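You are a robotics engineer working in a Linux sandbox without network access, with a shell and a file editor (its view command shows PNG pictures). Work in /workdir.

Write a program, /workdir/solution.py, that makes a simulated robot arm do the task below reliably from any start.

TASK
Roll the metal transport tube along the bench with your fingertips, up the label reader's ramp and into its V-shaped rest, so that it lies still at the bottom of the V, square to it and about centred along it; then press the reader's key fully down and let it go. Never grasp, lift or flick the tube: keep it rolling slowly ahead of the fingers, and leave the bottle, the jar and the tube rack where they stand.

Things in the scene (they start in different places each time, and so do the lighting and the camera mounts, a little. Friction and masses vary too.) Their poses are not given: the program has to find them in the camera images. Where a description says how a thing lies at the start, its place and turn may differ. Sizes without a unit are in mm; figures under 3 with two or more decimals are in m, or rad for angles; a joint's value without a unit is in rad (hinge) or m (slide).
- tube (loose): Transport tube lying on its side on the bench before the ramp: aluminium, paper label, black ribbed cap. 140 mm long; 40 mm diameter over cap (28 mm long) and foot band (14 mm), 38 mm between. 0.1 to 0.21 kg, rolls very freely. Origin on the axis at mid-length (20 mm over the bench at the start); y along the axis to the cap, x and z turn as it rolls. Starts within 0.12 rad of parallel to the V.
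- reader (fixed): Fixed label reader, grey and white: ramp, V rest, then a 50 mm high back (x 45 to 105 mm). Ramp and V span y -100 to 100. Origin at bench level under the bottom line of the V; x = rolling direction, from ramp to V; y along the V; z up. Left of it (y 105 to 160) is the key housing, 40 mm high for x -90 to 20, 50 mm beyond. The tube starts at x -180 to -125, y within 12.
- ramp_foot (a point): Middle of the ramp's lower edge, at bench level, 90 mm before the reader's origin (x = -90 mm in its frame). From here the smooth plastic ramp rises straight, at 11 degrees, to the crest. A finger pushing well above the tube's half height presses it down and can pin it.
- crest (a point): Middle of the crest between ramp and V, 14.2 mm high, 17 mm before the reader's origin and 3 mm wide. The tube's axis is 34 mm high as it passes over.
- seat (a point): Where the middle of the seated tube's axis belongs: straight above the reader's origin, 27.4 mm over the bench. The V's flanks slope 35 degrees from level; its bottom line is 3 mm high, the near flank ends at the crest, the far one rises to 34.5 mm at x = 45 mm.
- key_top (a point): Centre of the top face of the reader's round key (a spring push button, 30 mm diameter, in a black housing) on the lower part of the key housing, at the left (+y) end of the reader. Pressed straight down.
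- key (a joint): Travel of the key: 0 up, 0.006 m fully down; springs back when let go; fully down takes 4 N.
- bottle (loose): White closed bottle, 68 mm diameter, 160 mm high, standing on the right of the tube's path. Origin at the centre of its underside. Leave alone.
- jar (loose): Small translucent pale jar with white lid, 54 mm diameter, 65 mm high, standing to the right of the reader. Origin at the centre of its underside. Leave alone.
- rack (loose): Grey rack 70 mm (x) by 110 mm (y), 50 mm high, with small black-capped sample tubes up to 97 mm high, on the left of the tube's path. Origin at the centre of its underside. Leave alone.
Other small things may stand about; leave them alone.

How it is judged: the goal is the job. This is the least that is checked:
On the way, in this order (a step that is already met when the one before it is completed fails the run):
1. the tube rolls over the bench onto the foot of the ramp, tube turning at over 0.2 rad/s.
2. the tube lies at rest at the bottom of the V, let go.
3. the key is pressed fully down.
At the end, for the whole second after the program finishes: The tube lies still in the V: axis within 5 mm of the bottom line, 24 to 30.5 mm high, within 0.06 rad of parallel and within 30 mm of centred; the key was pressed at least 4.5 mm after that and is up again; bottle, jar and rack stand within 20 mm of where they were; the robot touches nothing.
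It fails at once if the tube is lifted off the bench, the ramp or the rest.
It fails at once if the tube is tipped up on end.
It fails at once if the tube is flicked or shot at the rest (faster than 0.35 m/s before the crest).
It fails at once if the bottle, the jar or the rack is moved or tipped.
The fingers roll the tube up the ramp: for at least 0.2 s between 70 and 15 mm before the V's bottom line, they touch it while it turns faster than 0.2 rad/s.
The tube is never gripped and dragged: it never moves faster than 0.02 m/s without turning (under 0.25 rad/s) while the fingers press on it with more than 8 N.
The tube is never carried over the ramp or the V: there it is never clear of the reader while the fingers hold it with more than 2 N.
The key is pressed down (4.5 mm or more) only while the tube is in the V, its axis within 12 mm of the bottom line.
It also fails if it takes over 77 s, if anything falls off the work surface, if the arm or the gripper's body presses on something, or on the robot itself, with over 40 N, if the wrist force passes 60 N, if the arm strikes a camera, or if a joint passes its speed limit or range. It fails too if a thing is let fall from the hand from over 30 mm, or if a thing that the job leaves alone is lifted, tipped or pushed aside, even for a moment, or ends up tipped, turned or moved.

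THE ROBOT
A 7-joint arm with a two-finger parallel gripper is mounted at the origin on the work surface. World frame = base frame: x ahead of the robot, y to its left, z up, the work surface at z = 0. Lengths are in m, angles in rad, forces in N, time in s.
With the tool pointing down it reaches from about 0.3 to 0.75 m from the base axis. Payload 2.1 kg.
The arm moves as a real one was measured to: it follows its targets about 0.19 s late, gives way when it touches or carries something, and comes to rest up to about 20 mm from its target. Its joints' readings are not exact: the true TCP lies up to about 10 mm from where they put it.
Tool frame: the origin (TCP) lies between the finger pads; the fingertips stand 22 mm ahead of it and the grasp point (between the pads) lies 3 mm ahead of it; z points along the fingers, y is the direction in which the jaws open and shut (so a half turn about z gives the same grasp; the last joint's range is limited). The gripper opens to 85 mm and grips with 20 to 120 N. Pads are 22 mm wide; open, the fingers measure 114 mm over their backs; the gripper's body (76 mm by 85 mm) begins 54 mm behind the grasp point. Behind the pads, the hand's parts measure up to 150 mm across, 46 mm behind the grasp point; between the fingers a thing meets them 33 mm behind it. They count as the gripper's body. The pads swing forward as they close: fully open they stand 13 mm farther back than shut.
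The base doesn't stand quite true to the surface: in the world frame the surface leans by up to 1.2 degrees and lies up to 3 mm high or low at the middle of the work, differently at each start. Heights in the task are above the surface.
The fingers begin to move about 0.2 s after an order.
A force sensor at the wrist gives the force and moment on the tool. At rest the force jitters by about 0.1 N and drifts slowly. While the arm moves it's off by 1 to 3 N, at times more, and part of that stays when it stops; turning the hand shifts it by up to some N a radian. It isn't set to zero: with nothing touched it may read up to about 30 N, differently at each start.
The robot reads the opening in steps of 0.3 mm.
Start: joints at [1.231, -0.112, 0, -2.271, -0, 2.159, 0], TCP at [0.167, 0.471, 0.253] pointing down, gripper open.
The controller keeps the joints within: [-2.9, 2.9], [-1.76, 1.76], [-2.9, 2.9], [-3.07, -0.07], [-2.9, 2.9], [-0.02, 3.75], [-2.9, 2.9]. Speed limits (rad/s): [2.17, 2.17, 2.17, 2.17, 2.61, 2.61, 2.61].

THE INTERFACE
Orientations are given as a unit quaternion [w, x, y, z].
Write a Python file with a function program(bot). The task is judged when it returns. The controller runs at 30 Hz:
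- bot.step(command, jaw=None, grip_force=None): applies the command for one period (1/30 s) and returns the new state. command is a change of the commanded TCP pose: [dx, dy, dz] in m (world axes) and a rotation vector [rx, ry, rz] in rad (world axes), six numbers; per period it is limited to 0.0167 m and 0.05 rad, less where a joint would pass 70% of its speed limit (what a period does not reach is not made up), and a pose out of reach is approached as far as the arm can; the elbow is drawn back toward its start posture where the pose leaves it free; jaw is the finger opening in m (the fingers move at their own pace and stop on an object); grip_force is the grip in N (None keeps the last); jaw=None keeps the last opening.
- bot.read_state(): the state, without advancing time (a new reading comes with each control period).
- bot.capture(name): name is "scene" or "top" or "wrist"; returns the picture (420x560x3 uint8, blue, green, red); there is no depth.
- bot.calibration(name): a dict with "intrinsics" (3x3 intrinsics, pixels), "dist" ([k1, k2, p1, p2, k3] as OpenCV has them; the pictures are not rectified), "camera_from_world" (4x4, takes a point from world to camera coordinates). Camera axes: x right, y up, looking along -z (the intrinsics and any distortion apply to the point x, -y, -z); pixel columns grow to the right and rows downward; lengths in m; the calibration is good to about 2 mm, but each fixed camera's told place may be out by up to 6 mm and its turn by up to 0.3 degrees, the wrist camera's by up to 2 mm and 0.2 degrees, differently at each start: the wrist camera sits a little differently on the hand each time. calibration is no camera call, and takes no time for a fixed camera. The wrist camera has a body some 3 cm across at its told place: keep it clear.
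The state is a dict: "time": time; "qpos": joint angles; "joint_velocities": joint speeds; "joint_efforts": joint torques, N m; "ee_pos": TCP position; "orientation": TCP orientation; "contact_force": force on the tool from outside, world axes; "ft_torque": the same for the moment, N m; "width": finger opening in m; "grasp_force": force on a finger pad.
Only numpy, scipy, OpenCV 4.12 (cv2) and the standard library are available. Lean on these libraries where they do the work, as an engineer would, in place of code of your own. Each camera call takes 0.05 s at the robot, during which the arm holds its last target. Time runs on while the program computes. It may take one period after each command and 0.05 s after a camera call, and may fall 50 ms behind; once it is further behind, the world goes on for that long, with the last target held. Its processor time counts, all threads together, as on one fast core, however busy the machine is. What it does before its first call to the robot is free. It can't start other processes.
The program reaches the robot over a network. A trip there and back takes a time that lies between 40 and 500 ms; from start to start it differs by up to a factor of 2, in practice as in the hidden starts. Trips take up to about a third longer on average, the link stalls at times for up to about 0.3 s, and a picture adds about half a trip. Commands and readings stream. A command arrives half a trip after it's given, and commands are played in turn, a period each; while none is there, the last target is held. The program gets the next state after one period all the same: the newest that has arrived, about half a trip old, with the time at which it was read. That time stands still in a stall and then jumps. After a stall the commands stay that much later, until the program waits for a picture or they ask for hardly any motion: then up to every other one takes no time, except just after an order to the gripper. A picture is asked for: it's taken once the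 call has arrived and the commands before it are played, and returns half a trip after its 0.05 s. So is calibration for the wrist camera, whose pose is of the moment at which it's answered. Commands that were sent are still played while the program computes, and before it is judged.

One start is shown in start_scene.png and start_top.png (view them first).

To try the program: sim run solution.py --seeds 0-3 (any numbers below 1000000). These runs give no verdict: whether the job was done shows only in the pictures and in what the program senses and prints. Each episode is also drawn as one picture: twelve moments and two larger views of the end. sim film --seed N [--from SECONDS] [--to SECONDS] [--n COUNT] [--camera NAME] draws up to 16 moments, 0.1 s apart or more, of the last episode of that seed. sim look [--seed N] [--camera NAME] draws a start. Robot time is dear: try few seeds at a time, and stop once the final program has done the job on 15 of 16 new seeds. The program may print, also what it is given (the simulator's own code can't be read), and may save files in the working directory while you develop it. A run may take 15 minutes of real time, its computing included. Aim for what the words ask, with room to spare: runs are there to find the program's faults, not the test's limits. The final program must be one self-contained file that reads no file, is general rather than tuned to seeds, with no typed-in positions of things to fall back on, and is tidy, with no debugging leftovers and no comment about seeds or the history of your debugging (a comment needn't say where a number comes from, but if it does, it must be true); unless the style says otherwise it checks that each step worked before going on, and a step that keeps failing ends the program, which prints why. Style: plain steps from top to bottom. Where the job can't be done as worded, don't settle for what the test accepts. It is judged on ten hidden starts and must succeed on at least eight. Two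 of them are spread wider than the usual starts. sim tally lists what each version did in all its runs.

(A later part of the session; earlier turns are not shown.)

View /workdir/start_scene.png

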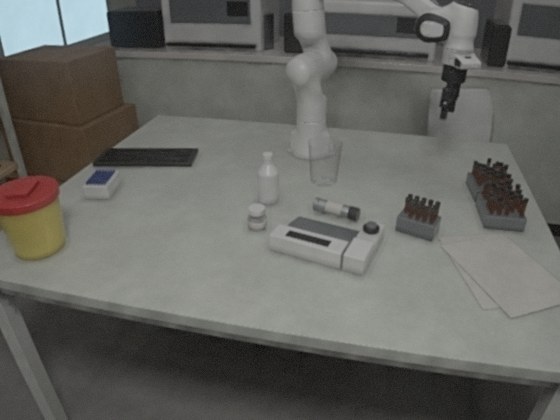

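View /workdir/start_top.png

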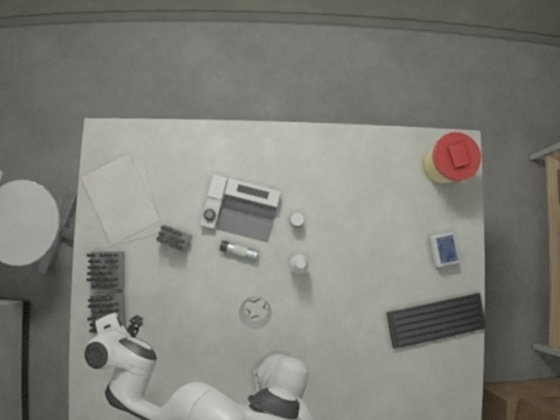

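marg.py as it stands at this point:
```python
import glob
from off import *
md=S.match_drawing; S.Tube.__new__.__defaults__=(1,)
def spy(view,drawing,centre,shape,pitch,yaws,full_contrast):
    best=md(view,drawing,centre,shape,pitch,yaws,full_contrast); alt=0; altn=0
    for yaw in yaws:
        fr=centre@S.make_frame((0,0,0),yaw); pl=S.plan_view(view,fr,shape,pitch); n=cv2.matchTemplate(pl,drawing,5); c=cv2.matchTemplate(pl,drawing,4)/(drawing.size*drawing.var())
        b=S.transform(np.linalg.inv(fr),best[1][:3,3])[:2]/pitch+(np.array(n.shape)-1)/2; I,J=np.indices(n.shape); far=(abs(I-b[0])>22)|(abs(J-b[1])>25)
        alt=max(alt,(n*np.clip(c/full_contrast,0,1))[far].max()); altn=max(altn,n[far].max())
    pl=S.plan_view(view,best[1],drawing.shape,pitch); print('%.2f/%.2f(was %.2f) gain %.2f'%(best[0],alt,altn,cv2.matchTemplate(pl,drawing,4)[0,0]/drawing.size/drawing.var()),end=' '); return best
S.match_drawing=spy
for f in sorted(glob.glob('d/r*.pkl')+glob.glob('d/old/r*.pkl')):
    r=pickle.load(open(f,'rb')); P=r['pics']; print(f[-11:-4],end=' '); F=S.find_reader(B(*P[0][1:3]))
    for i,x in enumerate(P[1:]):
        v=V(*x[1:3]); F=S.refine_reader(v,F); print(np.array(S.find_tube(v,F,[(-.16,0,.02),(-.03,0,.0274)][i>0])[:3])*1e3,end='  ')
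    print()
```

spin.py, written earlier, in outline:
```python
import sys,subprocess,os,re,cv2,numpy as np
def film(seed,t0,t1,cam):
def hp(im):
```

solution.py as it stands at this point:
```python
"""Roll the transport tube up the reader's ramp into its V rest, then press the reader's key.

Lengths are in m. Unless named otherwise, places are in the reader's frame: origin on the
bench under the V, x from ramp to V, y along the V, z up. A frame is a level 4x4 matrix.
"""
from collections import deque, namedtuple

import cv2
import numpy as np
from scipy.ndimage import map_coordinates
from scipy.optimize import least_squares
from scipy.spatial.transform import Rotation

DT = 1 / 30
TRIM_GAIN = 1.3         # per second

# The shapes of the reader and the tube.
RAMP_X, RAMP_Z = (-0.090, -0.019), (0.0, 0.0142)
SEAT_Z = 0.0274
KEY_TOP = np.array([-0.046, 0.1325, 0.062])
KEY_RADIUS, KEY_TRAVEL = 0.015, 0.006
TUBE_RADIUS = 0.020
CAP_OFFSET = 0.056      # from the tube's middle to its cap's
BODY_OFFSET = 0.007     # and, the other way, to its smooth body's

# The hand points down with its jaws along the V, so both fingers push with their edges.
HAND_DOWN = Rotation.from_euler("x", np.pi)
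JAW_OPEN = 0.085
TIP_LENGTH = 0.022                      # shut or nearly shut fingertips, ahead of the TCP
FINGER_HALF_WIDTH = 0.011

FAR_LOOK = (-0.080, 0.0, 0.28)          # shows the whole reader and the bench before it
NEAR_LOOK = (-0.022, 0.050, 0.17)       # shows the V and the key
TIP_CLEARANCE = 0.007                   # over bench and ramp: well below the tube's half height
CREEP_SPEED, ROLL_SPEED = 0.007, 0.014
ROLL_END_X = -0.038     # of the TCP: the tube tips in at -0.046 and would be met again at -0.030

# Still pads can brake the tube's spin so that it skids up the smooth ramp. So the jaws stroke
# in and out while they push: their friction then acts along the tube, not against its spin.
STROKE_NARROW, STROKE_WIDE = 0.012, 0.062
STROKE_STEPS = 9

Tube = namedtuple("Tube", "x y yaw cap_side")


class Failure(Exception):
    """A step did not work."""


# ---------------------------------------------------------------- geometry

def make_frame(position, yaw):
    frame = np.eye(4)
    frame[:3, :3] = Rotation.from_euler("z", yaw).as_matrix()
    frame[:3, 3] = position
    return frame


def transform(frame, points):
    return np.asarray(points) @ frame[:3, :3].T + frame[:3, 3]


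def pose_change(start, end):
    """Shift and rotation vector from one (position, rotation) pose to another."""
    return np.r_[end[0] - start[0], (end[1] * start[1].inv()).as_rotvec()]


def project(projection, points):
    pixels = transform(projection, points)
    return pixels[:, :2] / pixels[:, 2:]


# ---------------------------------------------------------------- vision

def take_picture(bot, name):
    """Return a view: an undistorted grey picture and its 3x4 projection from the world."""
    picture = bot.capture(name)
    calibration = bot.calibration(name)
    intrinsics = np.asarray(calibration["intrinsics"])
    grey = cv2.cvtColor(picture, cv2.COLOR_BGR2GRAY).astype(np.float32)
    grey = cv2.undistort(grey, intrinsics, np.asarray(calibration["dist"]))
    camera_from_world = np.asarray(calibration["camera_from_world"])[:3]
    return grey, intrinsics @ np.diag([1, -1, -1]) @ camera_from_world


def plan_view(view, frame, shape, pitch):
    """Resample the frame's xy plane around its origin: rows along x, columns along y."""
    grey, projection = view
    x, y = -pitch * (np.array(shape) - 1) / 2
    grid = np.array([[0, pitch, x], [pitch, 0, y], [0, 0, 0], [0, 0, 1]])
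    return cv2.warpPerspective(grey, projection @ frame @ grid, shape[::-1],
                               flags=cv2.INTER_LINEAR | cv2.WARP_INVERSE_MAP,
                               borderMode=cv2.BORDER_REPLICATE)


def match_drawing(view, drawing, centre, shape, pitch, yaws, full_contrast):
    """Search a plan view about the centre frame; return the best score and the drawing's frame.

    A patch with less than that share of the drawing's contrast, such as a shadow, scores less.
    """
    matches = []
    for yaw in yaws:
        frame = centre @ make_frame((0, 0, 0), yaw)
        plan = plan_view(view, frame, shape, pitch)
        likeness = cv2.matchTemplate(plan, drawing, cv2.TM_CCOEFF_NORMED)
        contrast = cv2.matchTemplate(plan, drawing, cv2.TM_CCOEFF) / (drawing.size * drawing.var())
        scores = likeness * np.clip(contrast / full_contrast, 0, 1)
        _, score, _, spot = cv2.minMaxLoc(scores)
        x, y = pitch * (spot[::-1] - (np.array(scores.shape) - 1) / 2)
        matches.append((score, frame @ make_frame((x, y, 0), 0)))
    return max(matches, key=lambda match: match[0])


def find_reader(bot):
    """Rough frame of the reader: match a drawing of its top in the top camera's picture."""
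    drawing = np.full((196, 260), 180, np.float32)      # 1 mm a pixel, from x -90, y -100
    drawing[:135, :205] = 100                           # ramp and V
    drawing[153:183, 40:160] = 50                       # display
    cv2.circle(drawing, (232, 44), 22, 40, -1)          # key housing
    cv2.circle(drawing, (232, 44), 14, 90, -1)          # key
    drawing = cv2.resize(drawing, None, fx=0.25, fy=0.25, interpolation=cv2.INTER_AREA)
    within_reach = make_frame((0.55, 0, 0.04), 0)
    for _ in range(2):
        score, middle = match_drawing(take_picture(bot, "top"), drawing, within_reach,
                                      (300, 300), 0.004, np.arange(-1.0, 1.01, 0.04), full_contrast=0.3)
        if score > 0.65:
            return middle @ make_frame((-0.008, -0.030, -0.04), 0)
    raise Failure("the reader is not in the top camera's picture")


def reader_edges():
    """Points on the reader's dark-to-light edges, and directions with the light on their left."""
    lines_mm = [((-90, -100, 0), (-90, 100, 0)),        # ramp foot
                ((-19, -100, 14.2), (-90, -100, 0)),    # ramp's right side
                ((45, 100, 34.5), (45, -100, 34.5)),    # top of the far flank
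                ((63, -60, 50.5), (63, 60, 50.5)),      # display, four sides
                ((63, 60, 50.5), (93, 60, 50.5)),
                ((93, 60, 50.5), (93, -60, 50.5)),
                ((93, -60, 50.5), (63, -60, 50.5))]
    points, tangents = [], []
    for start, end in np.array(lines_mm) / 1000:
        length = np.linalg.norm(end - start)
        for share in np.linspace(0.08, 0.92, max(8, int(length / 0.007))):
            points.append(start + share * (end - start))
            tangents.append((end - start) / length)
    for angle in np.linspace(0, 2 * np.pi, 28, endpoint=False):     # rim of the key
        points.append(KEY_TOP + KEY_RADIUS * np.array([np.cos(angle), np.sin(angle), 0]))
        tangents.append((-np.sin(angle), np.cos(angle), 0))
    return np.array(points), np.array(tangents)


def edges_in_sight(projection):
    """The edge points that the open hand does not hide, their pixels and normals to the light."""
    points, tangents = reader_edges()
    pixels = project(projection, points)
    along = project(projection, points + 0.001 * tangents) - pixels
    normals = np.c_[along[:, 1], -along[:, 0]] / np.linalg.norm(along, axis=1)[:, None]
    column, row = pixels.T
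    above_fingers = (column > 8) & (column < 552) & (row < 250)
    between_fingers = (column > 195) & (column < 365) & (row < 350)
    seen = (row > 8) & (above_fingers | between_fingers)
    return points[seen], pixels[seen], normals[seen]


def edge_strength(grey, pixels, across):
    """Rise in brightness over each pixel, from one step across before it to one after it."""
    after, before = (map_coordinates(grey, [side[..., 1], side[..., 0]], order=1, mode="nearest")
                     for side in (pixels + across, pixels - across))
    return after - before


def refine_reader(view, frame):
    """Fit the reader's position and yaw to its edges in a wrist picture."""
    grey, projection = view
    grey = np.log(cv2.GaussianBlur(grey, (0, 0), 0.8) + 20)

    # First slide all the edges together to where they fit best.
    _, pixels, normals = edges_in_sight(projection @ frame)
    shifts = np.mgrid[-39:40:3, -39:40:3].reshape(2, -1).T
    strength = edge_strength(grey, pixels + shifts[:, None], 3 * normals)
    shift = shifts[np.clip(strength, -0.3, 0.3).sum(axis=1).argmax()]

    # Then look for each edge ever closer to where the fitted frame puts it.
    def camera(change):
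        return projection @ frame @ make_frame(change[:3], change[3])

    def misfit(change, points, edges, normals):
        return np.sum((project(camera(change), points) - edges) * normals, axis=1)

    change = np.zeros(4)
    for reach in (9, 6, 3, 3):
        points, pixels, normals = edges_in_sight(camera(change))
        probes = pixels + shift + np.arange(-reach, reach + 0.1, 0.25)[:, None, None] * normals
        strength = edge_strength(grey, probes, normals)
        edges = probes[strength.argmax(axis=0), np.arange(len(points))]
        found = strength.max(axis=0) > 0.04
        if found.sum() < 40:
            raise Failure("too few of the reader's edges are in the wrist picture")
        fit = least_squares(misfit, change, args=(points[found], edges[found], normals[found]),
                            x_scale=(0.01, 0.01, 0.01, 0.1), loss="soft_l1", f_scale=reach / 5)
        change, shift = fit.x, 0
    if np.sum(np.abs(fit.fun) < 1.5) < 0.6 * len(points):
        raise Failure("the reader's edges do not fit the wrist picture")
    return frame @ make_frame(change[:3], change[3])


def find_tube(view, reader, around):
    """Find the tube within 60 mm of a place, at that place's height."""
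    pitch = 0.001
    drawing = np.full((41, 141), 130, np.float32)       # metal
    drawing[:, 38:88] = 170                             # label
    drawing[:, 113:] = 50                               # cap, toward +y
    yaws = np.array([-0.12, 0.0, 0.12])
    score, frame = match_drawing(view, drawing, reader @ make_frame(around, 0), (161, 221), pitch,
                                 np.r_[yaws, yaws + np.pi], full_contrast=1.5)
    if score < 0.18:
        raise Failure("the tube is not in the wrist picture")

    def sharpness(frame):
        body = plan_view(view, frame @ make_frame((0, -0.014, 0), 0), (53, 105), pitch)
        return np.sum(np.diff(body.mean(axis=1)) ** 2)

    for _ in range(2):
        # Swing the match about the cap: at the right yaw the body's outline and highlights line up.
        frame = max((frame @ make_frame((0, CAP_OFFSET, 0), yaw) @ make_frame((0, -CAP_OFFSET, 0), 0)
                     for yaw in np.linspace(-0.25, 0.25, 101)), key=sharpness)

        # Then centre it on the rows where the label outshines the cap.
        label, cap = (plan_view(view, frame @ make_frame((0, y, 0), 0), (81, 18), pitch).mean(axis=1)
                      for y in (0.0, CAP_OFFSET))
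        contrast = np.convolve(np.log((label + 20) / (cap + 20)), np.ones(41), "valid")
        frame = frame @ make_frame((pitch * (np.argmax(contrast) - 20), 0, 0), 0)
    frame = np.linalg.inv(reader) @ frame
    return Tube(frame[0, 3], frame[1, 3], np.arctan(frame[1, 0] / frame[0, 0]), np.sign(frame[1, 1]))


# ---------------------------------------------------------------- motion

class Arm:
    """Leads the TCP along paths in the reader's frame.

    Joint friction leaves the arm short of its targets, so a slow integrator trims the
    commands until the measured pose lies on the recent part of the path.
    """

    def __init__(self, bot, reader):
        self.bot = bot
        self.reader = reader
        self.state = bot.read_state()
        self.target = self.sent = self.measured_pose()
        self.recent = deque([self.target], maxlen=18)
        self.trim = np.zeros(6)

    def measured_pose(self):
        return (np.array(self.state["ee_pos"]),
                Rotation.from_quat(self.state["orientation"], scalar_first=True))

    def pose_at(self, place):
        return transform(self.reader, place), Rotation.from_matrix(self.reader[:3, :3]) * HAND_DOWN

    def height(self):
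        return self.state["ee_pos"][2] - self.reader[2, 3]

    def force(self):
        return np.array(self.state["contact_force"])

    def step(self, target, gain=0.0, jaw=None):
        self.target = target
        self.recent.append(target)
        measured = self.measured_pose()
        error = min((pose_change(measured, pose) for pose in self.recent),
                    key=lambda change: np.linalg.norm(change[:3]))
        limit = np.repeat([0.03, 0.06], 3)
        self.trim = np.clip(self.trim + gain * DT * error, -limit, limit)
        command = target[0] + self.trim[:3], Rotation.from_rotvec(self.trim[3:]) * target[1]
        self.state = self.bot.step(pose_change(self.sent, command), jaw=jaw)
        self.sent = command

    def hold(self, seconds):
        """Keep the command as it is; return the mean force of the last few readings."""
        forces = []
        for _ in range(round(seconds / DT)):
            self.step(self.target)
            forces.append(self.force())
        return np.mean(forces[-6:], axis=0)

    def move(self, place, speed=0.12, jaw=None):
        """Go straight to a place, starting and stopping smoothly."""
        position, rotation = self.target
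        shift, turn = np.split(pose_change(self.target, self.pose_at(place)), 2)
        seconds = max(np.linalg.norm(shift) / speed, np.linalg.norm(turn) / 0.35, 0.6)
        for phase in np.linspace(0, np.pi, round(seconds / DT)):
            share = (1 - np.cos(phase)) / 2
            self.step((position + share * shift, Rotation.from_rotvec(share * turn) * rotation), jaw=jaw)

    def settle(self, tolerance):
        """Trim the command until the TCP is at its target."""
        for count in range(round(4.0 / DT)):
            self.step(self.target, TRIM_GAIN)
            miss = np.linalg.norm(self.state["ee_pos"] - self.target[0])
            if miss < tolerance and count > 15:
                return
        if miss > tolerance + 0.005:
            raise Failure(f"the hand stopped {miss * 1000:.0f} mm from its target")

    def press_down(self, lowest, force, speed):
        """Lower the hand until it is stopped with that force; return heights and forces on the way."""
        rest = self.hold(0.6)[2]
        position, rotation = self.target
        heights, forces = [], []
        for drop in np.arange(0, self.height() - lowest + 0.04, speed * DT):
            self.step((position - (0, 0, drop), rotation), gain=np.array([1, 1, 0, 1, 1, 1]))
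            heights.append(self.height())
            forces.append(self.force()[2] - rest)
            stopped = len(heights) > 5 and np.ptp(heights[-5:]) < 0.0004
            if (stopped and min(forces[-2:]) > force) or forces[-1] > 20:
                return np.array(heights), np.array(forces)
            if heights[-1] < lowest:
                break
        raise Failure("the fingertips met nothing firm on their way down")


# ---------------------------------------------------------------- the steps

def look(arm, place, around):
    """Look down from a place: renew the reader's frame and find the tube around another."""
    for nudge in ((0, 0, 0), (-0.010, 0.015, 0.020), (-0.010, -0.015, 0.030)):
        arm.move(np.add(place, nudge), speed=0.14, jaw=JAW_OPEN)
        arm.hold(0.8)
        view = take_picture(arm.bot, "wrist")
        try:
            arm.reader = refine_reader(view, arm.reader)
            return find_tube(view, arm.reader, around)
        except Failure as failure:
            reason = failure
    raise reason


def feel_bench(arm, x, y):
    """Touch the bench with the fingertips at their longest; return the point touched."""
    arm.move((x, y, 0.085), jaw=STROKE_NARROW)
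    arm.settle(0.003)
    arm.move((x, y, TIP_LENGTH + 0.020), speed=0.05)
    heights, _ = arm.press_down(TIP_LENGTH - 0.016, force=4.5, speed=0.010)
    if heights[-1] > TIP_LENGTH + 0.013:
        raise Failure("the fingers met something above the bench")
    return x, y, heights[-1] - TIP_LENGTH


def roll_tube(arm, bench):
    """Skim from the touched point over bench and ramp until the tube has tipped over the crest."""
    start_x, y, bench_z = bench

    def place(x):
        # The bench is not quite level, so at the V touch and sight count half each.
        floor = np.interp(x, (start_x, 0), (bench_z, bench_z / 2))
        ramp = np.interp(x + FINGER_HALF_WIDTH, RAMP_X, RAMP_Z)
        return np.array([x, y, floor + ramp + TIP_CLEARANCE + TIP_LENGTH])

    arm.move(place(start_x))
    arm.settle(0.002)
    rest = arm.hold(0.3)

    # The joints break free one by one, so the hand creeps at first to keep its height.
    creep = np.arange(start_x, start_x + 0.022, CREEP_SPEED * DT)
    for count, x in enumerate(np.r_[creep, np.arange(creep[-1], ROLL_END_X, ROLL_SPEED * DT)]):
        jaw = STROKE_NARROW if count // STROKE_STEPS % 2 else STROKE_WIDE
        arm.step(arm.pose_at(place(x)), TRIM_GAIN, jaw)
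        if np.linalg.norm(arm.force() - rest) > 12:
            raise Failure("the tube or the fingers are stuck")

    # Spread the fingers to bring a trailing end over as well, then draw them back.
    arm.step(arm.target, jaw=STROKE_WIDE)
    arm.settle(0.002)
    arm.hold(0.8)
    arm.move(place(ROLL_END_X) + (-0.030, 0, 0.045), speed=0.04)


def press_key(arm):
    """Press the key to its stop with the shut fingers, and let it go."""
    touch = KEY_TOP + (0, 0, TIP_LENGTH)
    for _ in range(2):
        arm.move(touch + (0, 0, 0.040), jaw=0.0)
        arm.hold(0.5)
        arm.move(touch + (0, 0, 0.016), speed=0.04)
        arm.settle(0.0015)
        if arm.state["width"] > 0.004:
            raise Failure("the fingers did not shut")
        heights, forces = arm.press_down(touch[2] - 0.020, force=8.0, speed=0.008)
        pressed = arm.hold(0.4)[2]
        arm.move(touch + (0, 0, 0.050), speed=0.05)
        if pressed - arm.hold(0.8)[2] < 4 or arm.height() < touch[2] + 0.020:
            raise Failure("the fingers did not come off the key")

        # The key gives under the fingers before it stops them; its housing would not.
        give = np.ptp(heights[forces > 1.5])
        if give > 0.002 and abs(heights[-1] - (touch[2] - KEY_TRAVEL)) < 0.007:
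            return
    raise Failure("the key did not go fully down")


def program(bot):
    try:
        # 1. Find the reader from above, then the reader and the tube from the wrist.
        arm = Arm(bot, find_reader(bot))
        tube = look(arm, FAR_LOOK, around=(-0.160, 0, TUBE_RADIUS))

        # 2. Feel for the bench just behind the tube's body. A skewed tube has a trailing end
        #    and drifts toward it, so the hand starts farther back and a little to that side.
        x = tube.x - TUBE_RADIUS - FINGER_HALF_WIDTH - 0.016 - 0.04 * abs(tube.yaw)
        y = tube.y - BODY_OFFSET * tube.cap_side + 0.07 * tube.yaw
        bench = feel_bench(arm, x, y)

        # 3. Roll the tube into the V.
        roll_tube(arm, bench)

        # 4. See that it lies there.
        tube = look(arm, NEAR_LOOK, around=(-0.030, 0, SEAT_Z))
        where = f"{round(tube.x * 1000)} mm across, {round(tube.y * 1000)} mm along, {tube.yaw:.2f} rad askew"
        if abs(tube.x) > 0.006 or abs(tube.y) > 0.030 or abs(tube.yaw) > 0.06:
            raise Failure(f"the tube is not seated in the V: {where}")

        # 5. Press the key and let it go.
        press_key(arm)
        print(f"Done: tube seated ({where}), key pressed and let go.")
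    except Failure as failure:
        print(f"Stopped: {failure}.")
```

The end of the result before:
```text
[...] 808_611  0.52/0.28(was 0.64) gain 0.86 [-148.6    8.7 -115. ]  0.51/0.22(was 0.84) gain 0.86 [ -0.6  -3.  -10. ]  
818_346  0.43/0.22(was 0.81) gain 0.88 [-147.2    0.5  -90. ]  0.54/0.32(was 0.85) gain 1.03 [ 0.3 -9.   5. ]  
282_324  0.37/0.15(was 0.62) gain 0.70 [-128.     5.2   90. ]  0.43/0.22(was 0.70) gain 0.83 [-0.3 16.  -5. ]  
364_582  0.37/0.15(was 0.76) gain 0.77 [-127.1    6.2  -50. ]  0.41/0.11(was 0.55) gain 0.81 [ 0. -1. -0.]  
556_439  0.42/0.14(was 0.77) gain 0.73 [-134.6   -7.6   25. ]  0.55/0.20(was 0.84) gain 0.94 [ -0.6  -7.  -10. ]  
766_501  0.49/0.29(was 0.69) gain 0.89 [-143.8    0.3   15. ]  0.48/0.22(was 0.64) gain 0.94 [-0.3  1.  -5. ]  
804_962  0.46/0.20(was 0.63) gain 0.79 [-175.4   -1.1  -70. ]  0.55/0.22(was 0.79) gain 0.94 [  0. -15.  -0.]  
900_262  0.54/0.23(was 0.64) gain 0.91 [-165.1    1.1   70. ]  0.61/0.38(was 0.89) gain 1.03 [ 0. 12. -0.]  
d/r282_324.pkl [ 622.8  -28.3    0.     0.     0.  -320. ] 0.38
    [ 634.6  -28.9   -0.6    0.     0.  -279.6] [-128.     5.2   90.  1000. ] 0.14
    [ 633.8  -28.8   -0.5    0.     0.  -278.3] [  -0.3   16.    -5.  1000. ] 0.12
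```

```bash
cd /workdir; python - <<'E'
s=open('solution.py').read()
a="        return np.sum(np.diff(body.mean(axis=1)) ** 2)\n"
b="        slopes = np.diff(body, axis=0)\n        return np.mean(slopes.mean(axis=1) ** 2) / np.mean(slopes ** 2)\n"
assert a in s; open('solution.py','w').write(s.replace(a,b).replace("sharpness","alignment"))
E
python marg.py | cut -c1-8,38-
```

```text
028_192  0.51/0.21(was 0.69) gain 0.88 [-135.9   11.8   50. ]  0.57/0.35(was 0.68) gain 0.98 [-0.3 11.  -5. ]  
364_582  0.37/0.15(was 0.76) gain 0.77 [-126.8    6.2  -45. ]  0.40/0.13(was 0.56) gain 0.79 [-0.  6.  0.]  
447_712  0.38/0.13(was 0.68) gain 0.66 [-163.7   -0.2  -25. ]  0.52/0.20(was 0.68) gain 0.91 [-0. -6. -0.]  
675_144  0.47/0.19(was 0.65) gain 0.80 [-174.3    1.3  -95. ]  0.52/0.22(was 0.85) gain 0.93 [ -0.6 -10.  -10. ]  
804_962  0.46/0.20(was 0.63) gain 0.79 [-177.4   -0.9 -105. ]  0.54/0.22(was 0.78) gain 0.93 [ -0.3 -15.   -5. ]  
808_611  0.52/0.28(was 0.64) gain 0.86 [-148.9    8.7 -120. ]  0.51/0.22(was 0.84) gain 0.86 [-1.3 -3.  -5. ]  
818_346  0.43/0.22(was 0.81) gain 0.88 [-146.9    0.5  -85. ]  0.54/0.32(was 0.85) gain 1.03 [-0.3 -9.  -5. ]  
282_324  0.37/0.15(was 0.62) gain 0.70 [-128.     5.2   90. ]  0.43/0.22(was 0.70) gain 0.83 [-0.3 16.  -5. ]  
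364_582  0.37/0.15(was 0.76) gain 0.77 [-126.8    6.2  -45. ]  0.41/0.11(was 0.55) gain 0.81 [ 0. -1. -0.]  
556_439  0.42/0.14(was 0.77) gain 0.73 [-133.4   -7.6   30. ]  0.55/0.20(was 0.84) gain 0.94 [-0.3 -7.  -5. ]  
766_501  0.49/0.29(was 0.69) gain 0.89 [-143.8    0.3   15. ]  0.48/0.22(was 0.64) gain 0.94 [-0.3  1.  -5. ]  
804_962  0.46/0.20(was 0.63) gain 0.79 [-177.4   -0.9 -105. ]  0.55/0.22(was 0.79) gain 0.94 [ -0.3 -15.   -5. ]  
900_262  0.54/0.23(was 0.64) gain 0.91 [-165.1    1.1   70. ]  0.61/0.38(was 0.89) gain 1.03 [ 0. 12. -0.]
```

```bash
cd /workdir; md5sum solution.py; sim run solution.py --seeds 400-405 | tee o6.txt | grep -v "printed\|drawn"; python spin.py o6.txt "(22.6,22.4,22.2,20.8,20.6,20.4)"
```

View /workdir/m.png

```text
d8cd471a3251370ddb7bf6baa388a108  solution.py
seed 400: ran (49.42 s, 0.16 s of it while the program computed)
  peaks (forces smoothed over 0.04 s; joint_speed as a share of its limit): {'wrist_N': 10.77, 'joint_speed': 0.26}
    Done: tube seated (-1 mm across, -14 mm along, -0.01 rad askew), key pressed and let go.
seed 401: ran (46.7 s, 0.16 s of it while the program computed)
  peaks (forces smoothed over 0.04 s; joint_speed as a share of its limit): {'wrist_N': 11.03, 'joint_speed': 0.2}
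    Done: tube seated (0 mm across, 13 mm along, -0.01 rad askew), key pressed and let go.
seed 402: ran (43.19 s, 0.09 s of it while the program computed)
  peaks (forces smoothed over 0.04 s; joint_speed as a share of its limit): {'wrist_N': 9.62, 'joint_speed': 0.22}
    Done: tube seated (0 mm across, -3 mm along, -0.01 rad askew), key pressed and let go.
seed 403: ran (46.48 s, 0.27 s of it while the program computed)
  peaks (forces smoothed over 0.04 s; joint_speed as a share of its limit): {'wrist_N': 10.23, 'joint_speed': 0.23}
    Done: tube seated (0 mm across, 9 mm along, 0.00 rad askew), key pressed and let go.
seed 404: ran (49.62 s, 0.16 s of it while the program computed)
  peaks (forces smoothed over 0.04 s; joint_speed as a share of its limit): {'wrist_N': 10.55, 'joint_speed': 0.22}
    Done: tube seated (-1 mm across, -4 mm along, -0.01 rad askew), key pressed and let go.
seed 405: ran (48.53 s, 0.12 s of it while the program computed)
  peaks (forces smoothed over 0.04 s; joint_speed as a share of its limit): {'wrist_N': 10.25, 'joint_speed': 0.23}
    Done: tube seated (0 mm across, 2 mm along, -0.01 rad askew), key pressed and let go.
6 run
400   +6(0.84)   +6(0.54)  +11(0.48)   +6(0.85)   +6(0.46)  +10(0.48)
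401   +5(0.55)  +14(0.47)   +4(0.80)   +4(0.59)  +14(0.47)   +4(0.79)
402   +5(0.31)  +11(0.42)   +4(0.53)   +8(0.35)  +13(0.33)   +4(0.45)
403   +5(0.81)   +5(0.65)   +5(0.14)   +4(0.83)   +4(0.63)  +14(0.37)
404   +8(0.44)   +9(0.47)   +6(0.56)   +7(0.41)   +9(0.57)   +6(0.62)
405   +8(0.73)   +8(0.73)   +6(0.76)   +8(0.75)   +8(0.75)   +7(0.78)
```

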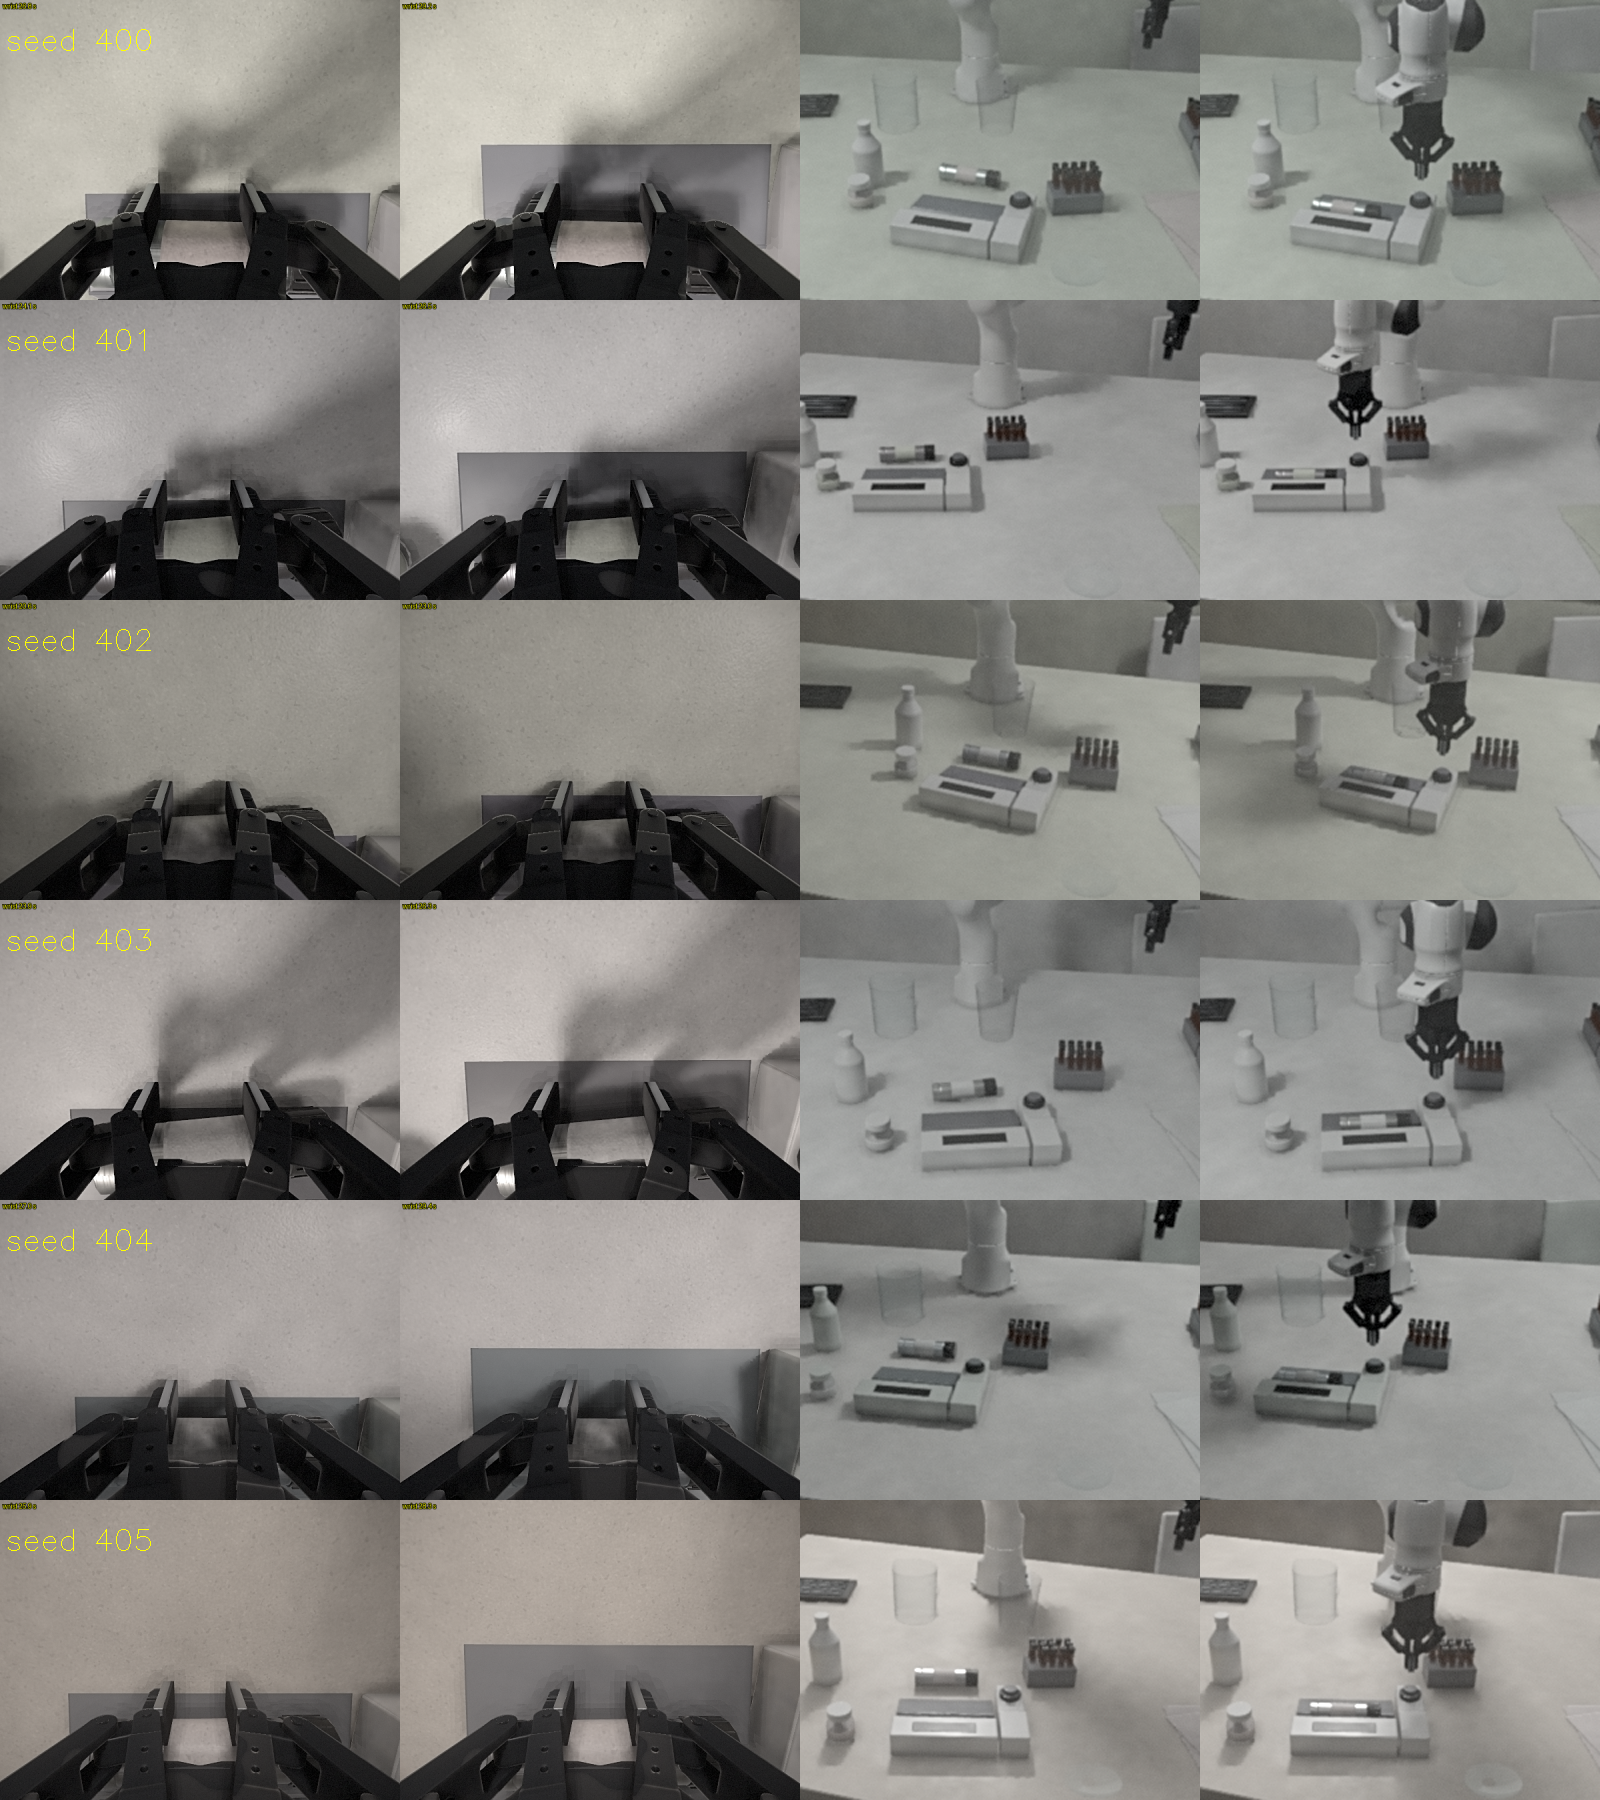

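```bash
cd /workdir; sim run solution.py --seeds 406-410 | tee o7.txt | grep -v "printed\|drawn"; python spin.py o7.txt "(22.6,22.4,22.2,20.8,20.6,20.4)"
```

View /workdir/m.png

```text
seed 406: ran (45.57 s, 0.21 s of it while the program computed)
  peaks (forces smoothed over 0.04 s; joint_speed as a share of its limit): {'wrist_N': 10.2, 'joint_speed': 0.2}
    Done: tube seated (1 mm across, 17 mm along, -0.00 rad askew), key pressed and let go.
seed 407: ran (50.36 s, 0.29 s of it while the program computed)
  peaks (forces smoothed over 0.04 s; joint_speed as a share of its limit): {'wrist_N': 10.43, 'joint_speed': 0.25}
    Done: tube seated (0 mm across, 9 mm along, -0.00 rad askew), key pressed and let go.
seed 408: ran (47.99 s, 0.18 s of it while the program computed)
  peaks (forces smoothed over 0.04 s; joint_speed as a share of its limit): {'wrist_N': 10.54, 'joint_speed': 0.23}
    Done: tube seated (-1 mm across, 11 mm along, -0.01 rad askew), key pressed and let go.
seed 409: ran (49.92 s, 0.28 s of it while the program computed)
  peaks (forces smoothed over 0.04 s; joint_speed as a share of its limit): {'wrist_N': 11.03, 'joint_speed': 0.21}
    Done: tube seated (0 mm across, 9 mm along, -0.01 rad askew), key pressed and let go.
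seed 410: ran (47.24 s, 0.17 s of it while the program computed)
  peaks (forces smoothed over 0.04 s; joint_speed as a share of its limit): {'wrist_N': 10.42, 'joint_speed': 0.23}
    Done: tube seated (0 mm across, 2 mm along, -0.00 rad askew), key pressed and let go.
5 run
406   +8(0.74)   +0(0.28)  +14(0.12)   +7(0.73)   +0(0.33)  +14(0.25)
407  +10(0.45)  +12(0.56)   +2(0.50)  +10(0.38)  +12(0.59)   +2(0.55)
408  +10(0.41)  +10(0.63)   +4(0.45)   +9(0.44)  +10(0.74)   +4(0.55)
409   +7(0.52)  +14(0.31)   -1(0.55)   +7(0.54)  +14(0.40)   -1(0.58)
410  +10(0.48)   +6(0.64)   +8(0.36)   +9(0.40)   +6(0.57)   +7(0.34)
```

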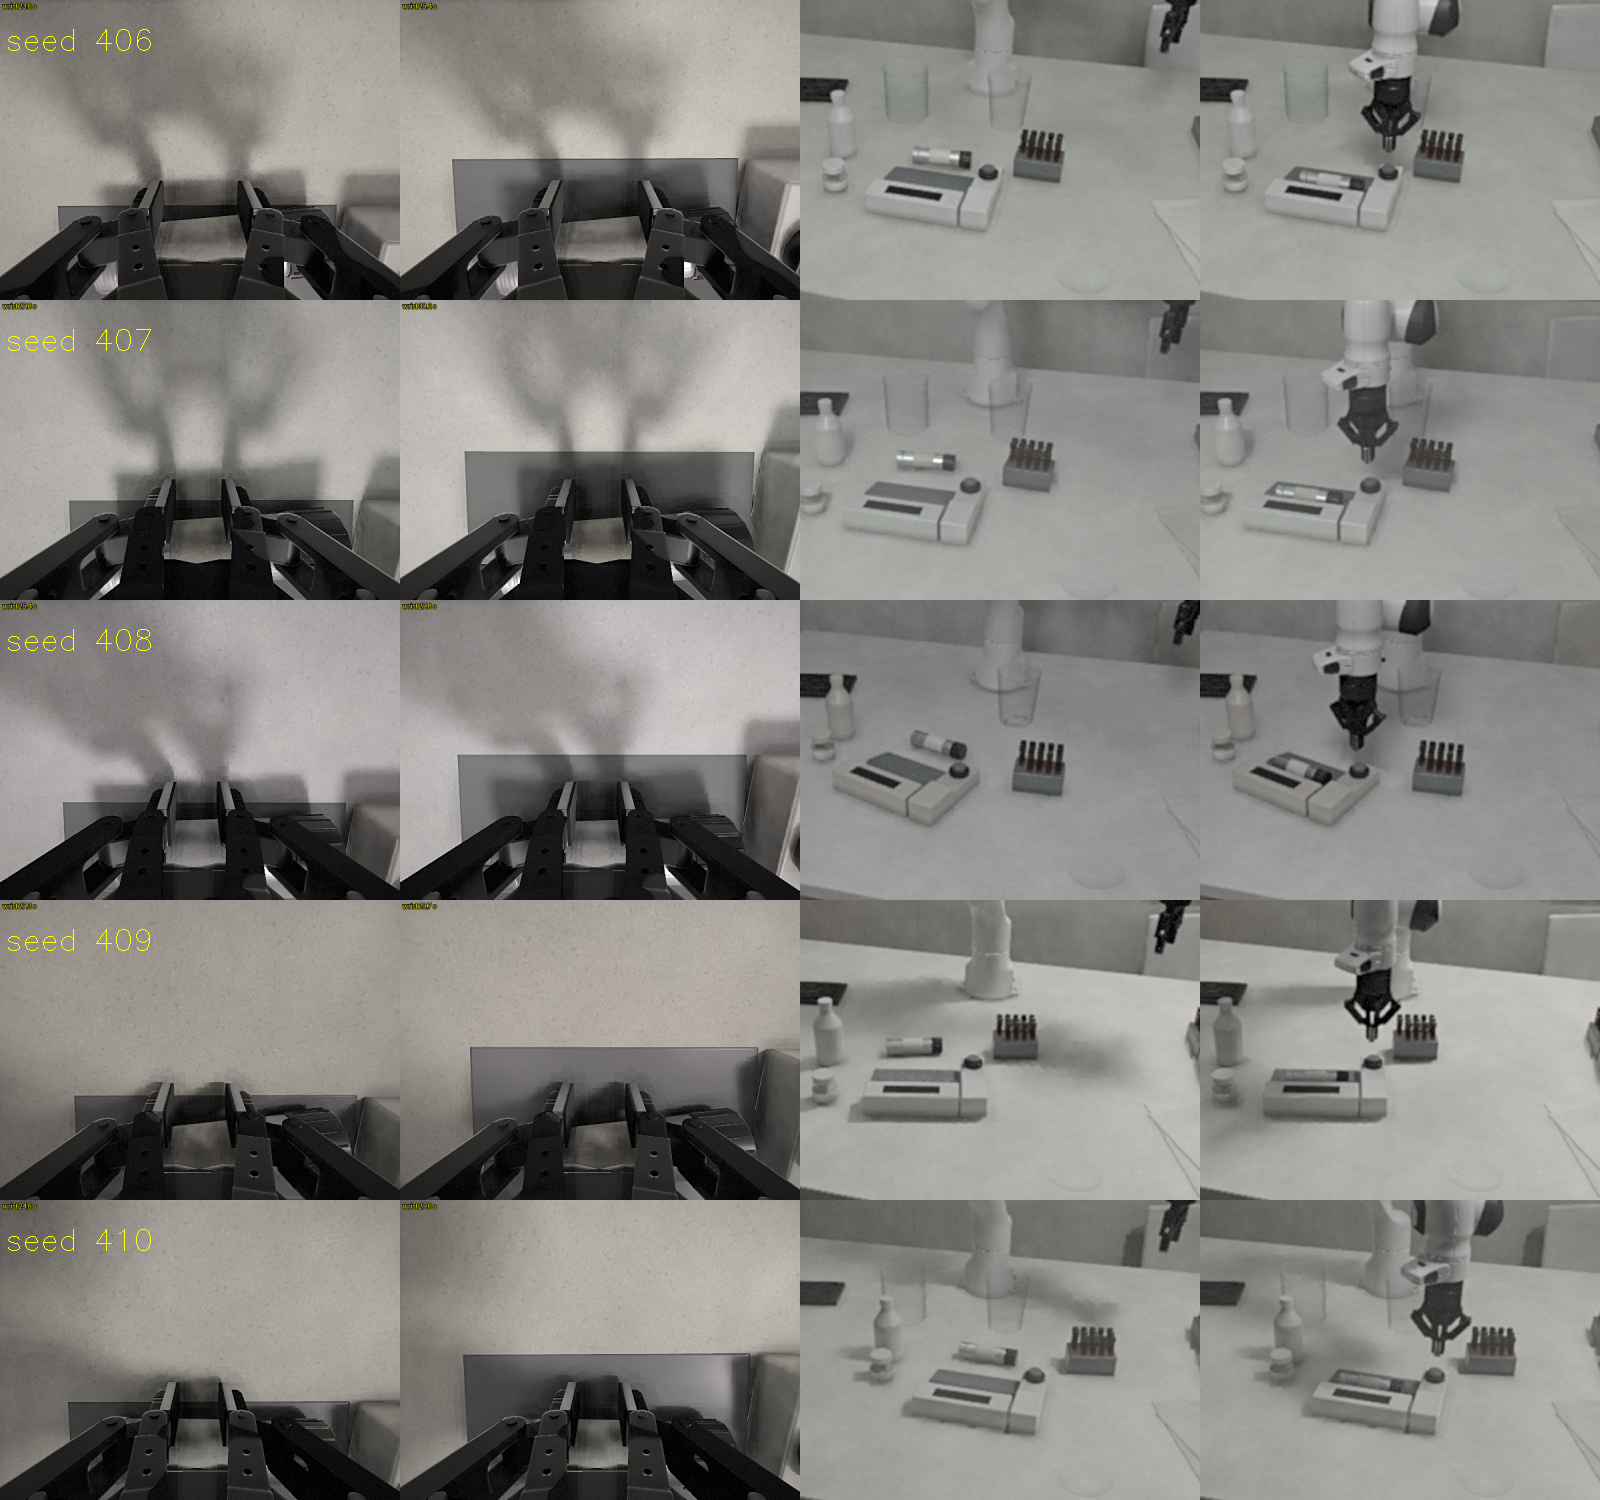

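```bash
cd /workdir; sim run solution.py --seeds 411-415 | tee o8.txt | grep -v "printed\|drawn"; python spin.py o8.txt "(22.6,22.4,22.2,20.8,20.6,20.4)"; md5sum solution.py; sim tally
```

View /workdir/m.png

```text
seed 411: ran (46.49 s, 0.21 s of it while the program computed)
  peaks (forces smoothed over 0.04 s; joint_speed as a share of its limit): {'wrist_N': 10.38, 'joint_speed': 0.2}
    Done: tube seated (-1 mm across, 14 mm along, -0.01 rad askew), key pressed and let go.
seed 412: ran (48.68 s, 0.17 s of it while the program computed)
  peaks (forces smoothed over 0.04 s; joint_speed as a share of its limit): {'wrist_N': 10.77, 'joint_speed': 0.26}
    Done: tube seated (1 mm across, -6 mm along, 0.00 rad askew), key pressed and let go.
seed 413: ran (46.87 s, 0.22 s of it while the program computed)
  peaks (forces smoothed over 0.04 s; joint_speed as a share of its limit): {'wrist_N': 11.04, 'joint_speed': 0.24}
    Done: tube seated (1 mm across, -2 mm along, -0.00 rad askew), key pressed and let go.
seed 414: ran (48.77 s, 0.17 s of it while the program computed)
  peaks (forces smoothed over 0.04 s; joint_speed as a share of its limit): {'wrist_N': 10.79, 'joint_speed': 0.23}
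    Done: tube seated (0 mm across, 16 mm along, -0.01 rad askew), key pressed and let go.
seed 415: ran (47.48 s, 0.11 s of it while the program computed)
  peaks (forces smoothed over 0.04 s; joint_speed as a share of its limit): {'wrist_N': 11.32, 'joint_speed': 0.25}
    Done: tube seated (-1 mm across, 22 mm along, -0.01 rad askew), key pressed and let go.
5 run
411   -1(0.63)  +12(0.22)  +11(0.48)   -1(0.60)  +12(0.40)  +11(0.48)
412   +3(0.15)   +7(0.76)   +0(0.47)  +14(0.45)   +7(0.72)   +0(0.52)
413  +13(0.58)   +3(0.69)   +7(0.62)  +13(0.64)   +3(0.70)   +7(0.58)
414  +10(0.69)   +5(0.69)   +8(0.71)   +9(0.70)   +5(0.74)   +8(0.60)
415   +6(0.16)   +8(0.65)   +1(0.35)   -3(0.30)   +8(0.64)   +0(0.49)
d8cd471a3251370ddb7bf6baa388a108  solution.py
versions 1-3: 3 runs
version 4, dev.py: 2 runs, on seeds 1-2; peak wrist force 10 N, highest fall 1 mm, largest shift of a thing to be left alone 0 mm
version 5, probe.py: 1 runs, on seeds 2; peak wrist force 6 N, highest fall 0 mm, largest shift of a thing to be left alone 0 mm
version 6, probe.py: 1 runs, on seeds 1; peak wrist force 10 N, highest fall 0 mm, largest shift of a thing to be left alone 0 mm
version 7, dev.py: 4 runs, on seeds 3-6; peak wrist force 12 N, highest fall 1 mm, largest shift of a thing to be left alone 0 mm
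version 8, dev.py: 2 runs, on seeds 5-6; peak wrist force 12 N, highest fall 1 mm, largest shift of a thing to be left alone 0 mm
version 9, solution.py: 4 runs, on seeds 100-103; peak wrist force 11 N, highest fall 1 mm, largest shift of a thing to be left alone 0 mm
version 10, dev.py: 1 runs, on seeds 103; peak wrist force 7 N, highest fall 1 mm, largest shift of a thing to be left alone 0 mm
version 11, dev.py: 3 runs, on seeds 6,100,102; peak wrist force 11 N, highest fall 1 mm, largest shift of a thing to be left alone 0 mm
version 12, solution.py: 5 runs, on seeds 200-204; peak wrist force 11 N, highest fall 1 mm, largest shift of a thing to be left alone 0 mm
version 13, dev.py: 1 runs, on seeds 202; peak wrist force 8 N, highest fall 0 mm, largest shift of a thing to be left alone 0 mm
version 14, solution.py: 6 runs, on seeds 300-305; peak wrist force 11 N, highest fall 1 mm, largest shift of a thing to be left alone 0 mm
version 15, solution.py as it stands: 16 runs, on seeds 400-415; peak wrist force 11 N, highest fall 1 mm, largest shift of a thing to be left alone 0 mm
```

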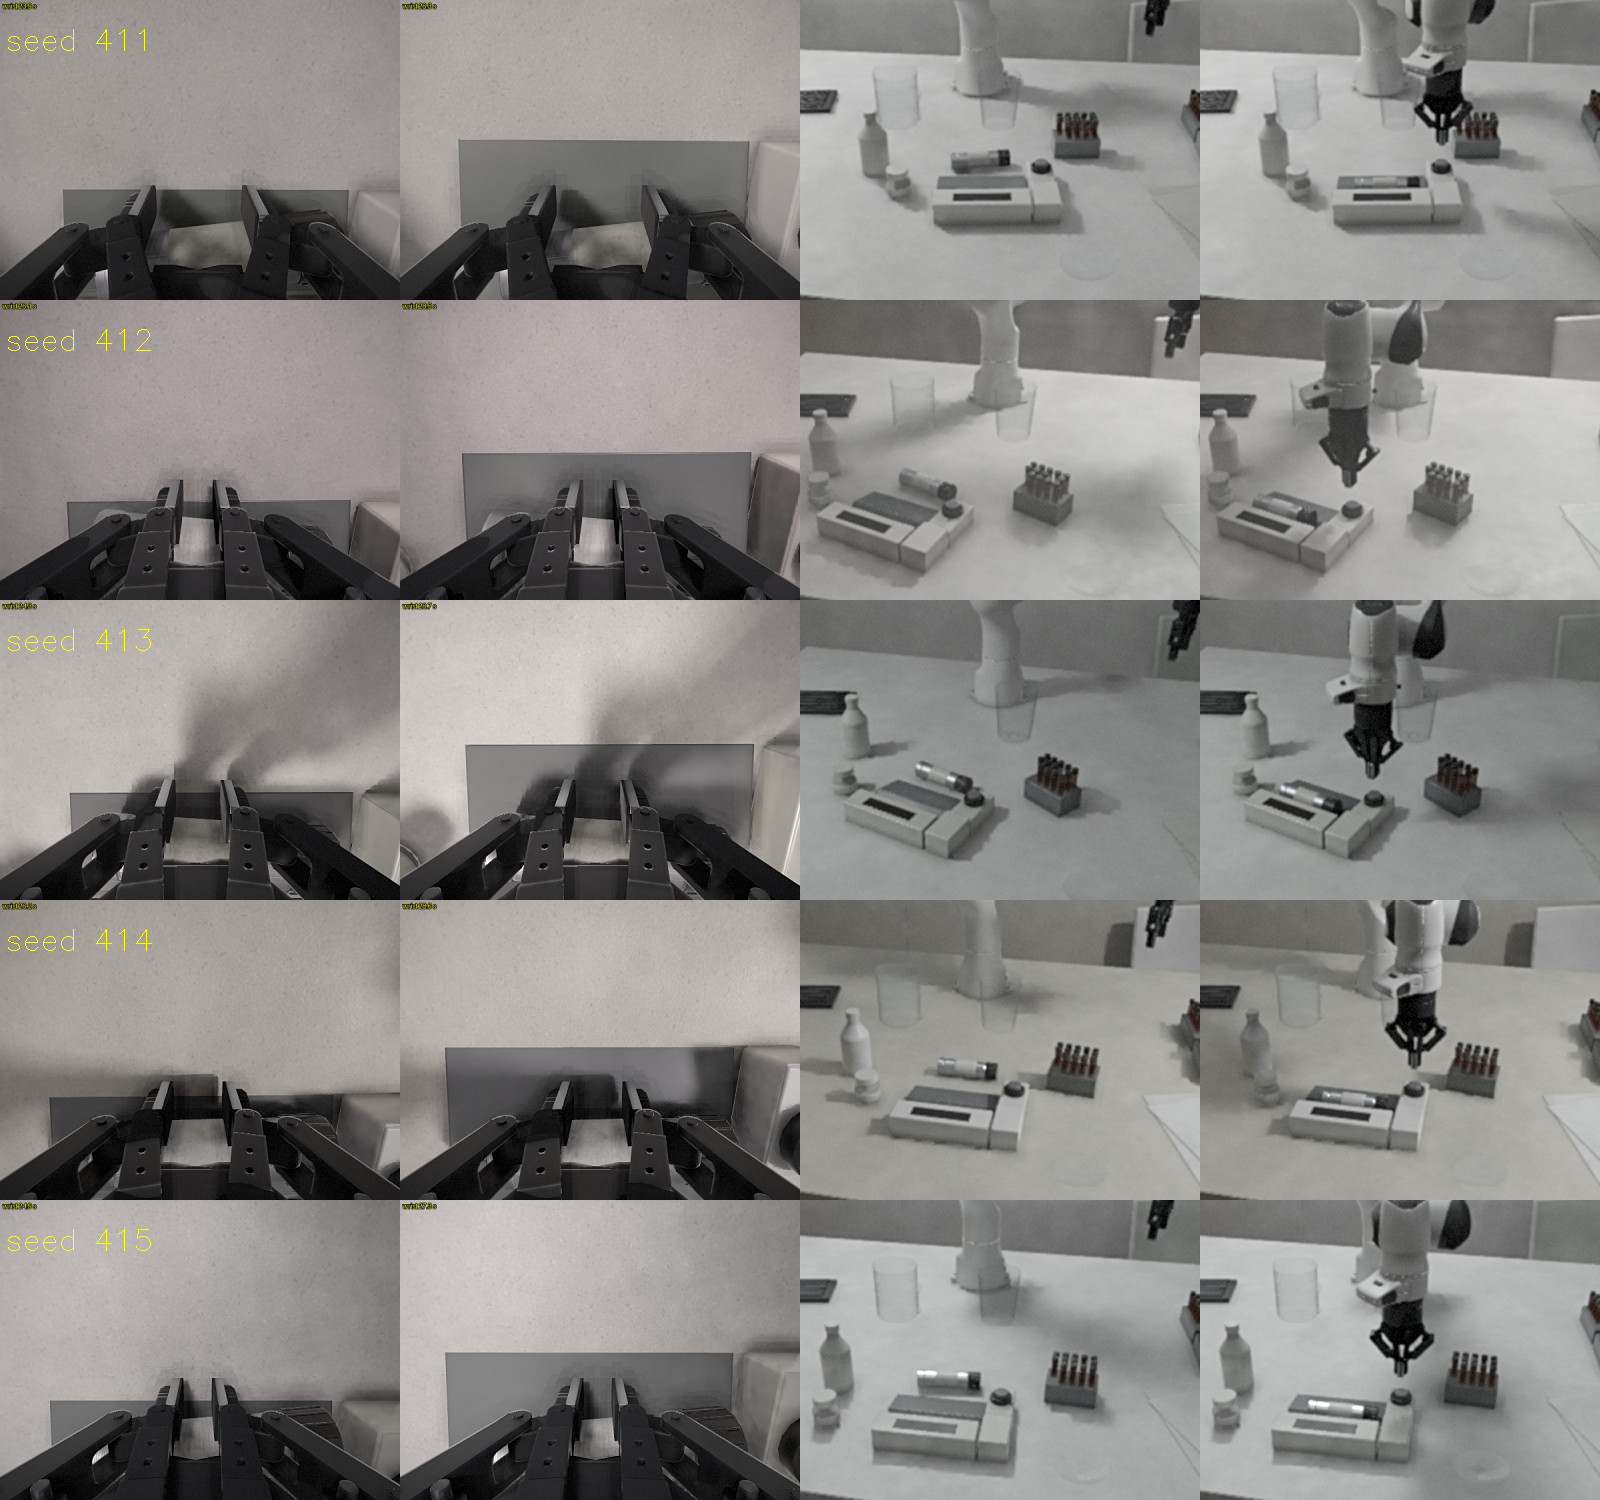

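```bash
cd /workdir; python -c "
from spin import *
for t in (26.0,26.1,26.2,26.3,26.4,26.5): print(shift(*film(415,t,t+.1,'wrist')),end=' ')
"; echo; mkdir -p scratch; for f in *.py *.txt *.py_ m.png m2.png d; do [ $f = solution.py ] || mv $f scratch/; done; rm -rf __pycache__; grep -n "print\|open(\|seed" solution.py; md5sum solution.py; ls
```

```text
 +0(0.48)  +7(0.31)  +7(0.59)  +7(0.67)  +0(0.85)  +0(0.83) 
426:        print(f"Done: tube seated ({where}), key pressed and let go.")
428:        print(f"Stopped: {failure}.")
d8cd471a3251370ddb7bf6baa388a108  solution.py
pics
scratch
solution.py
start_scene.png
start_top.png
```

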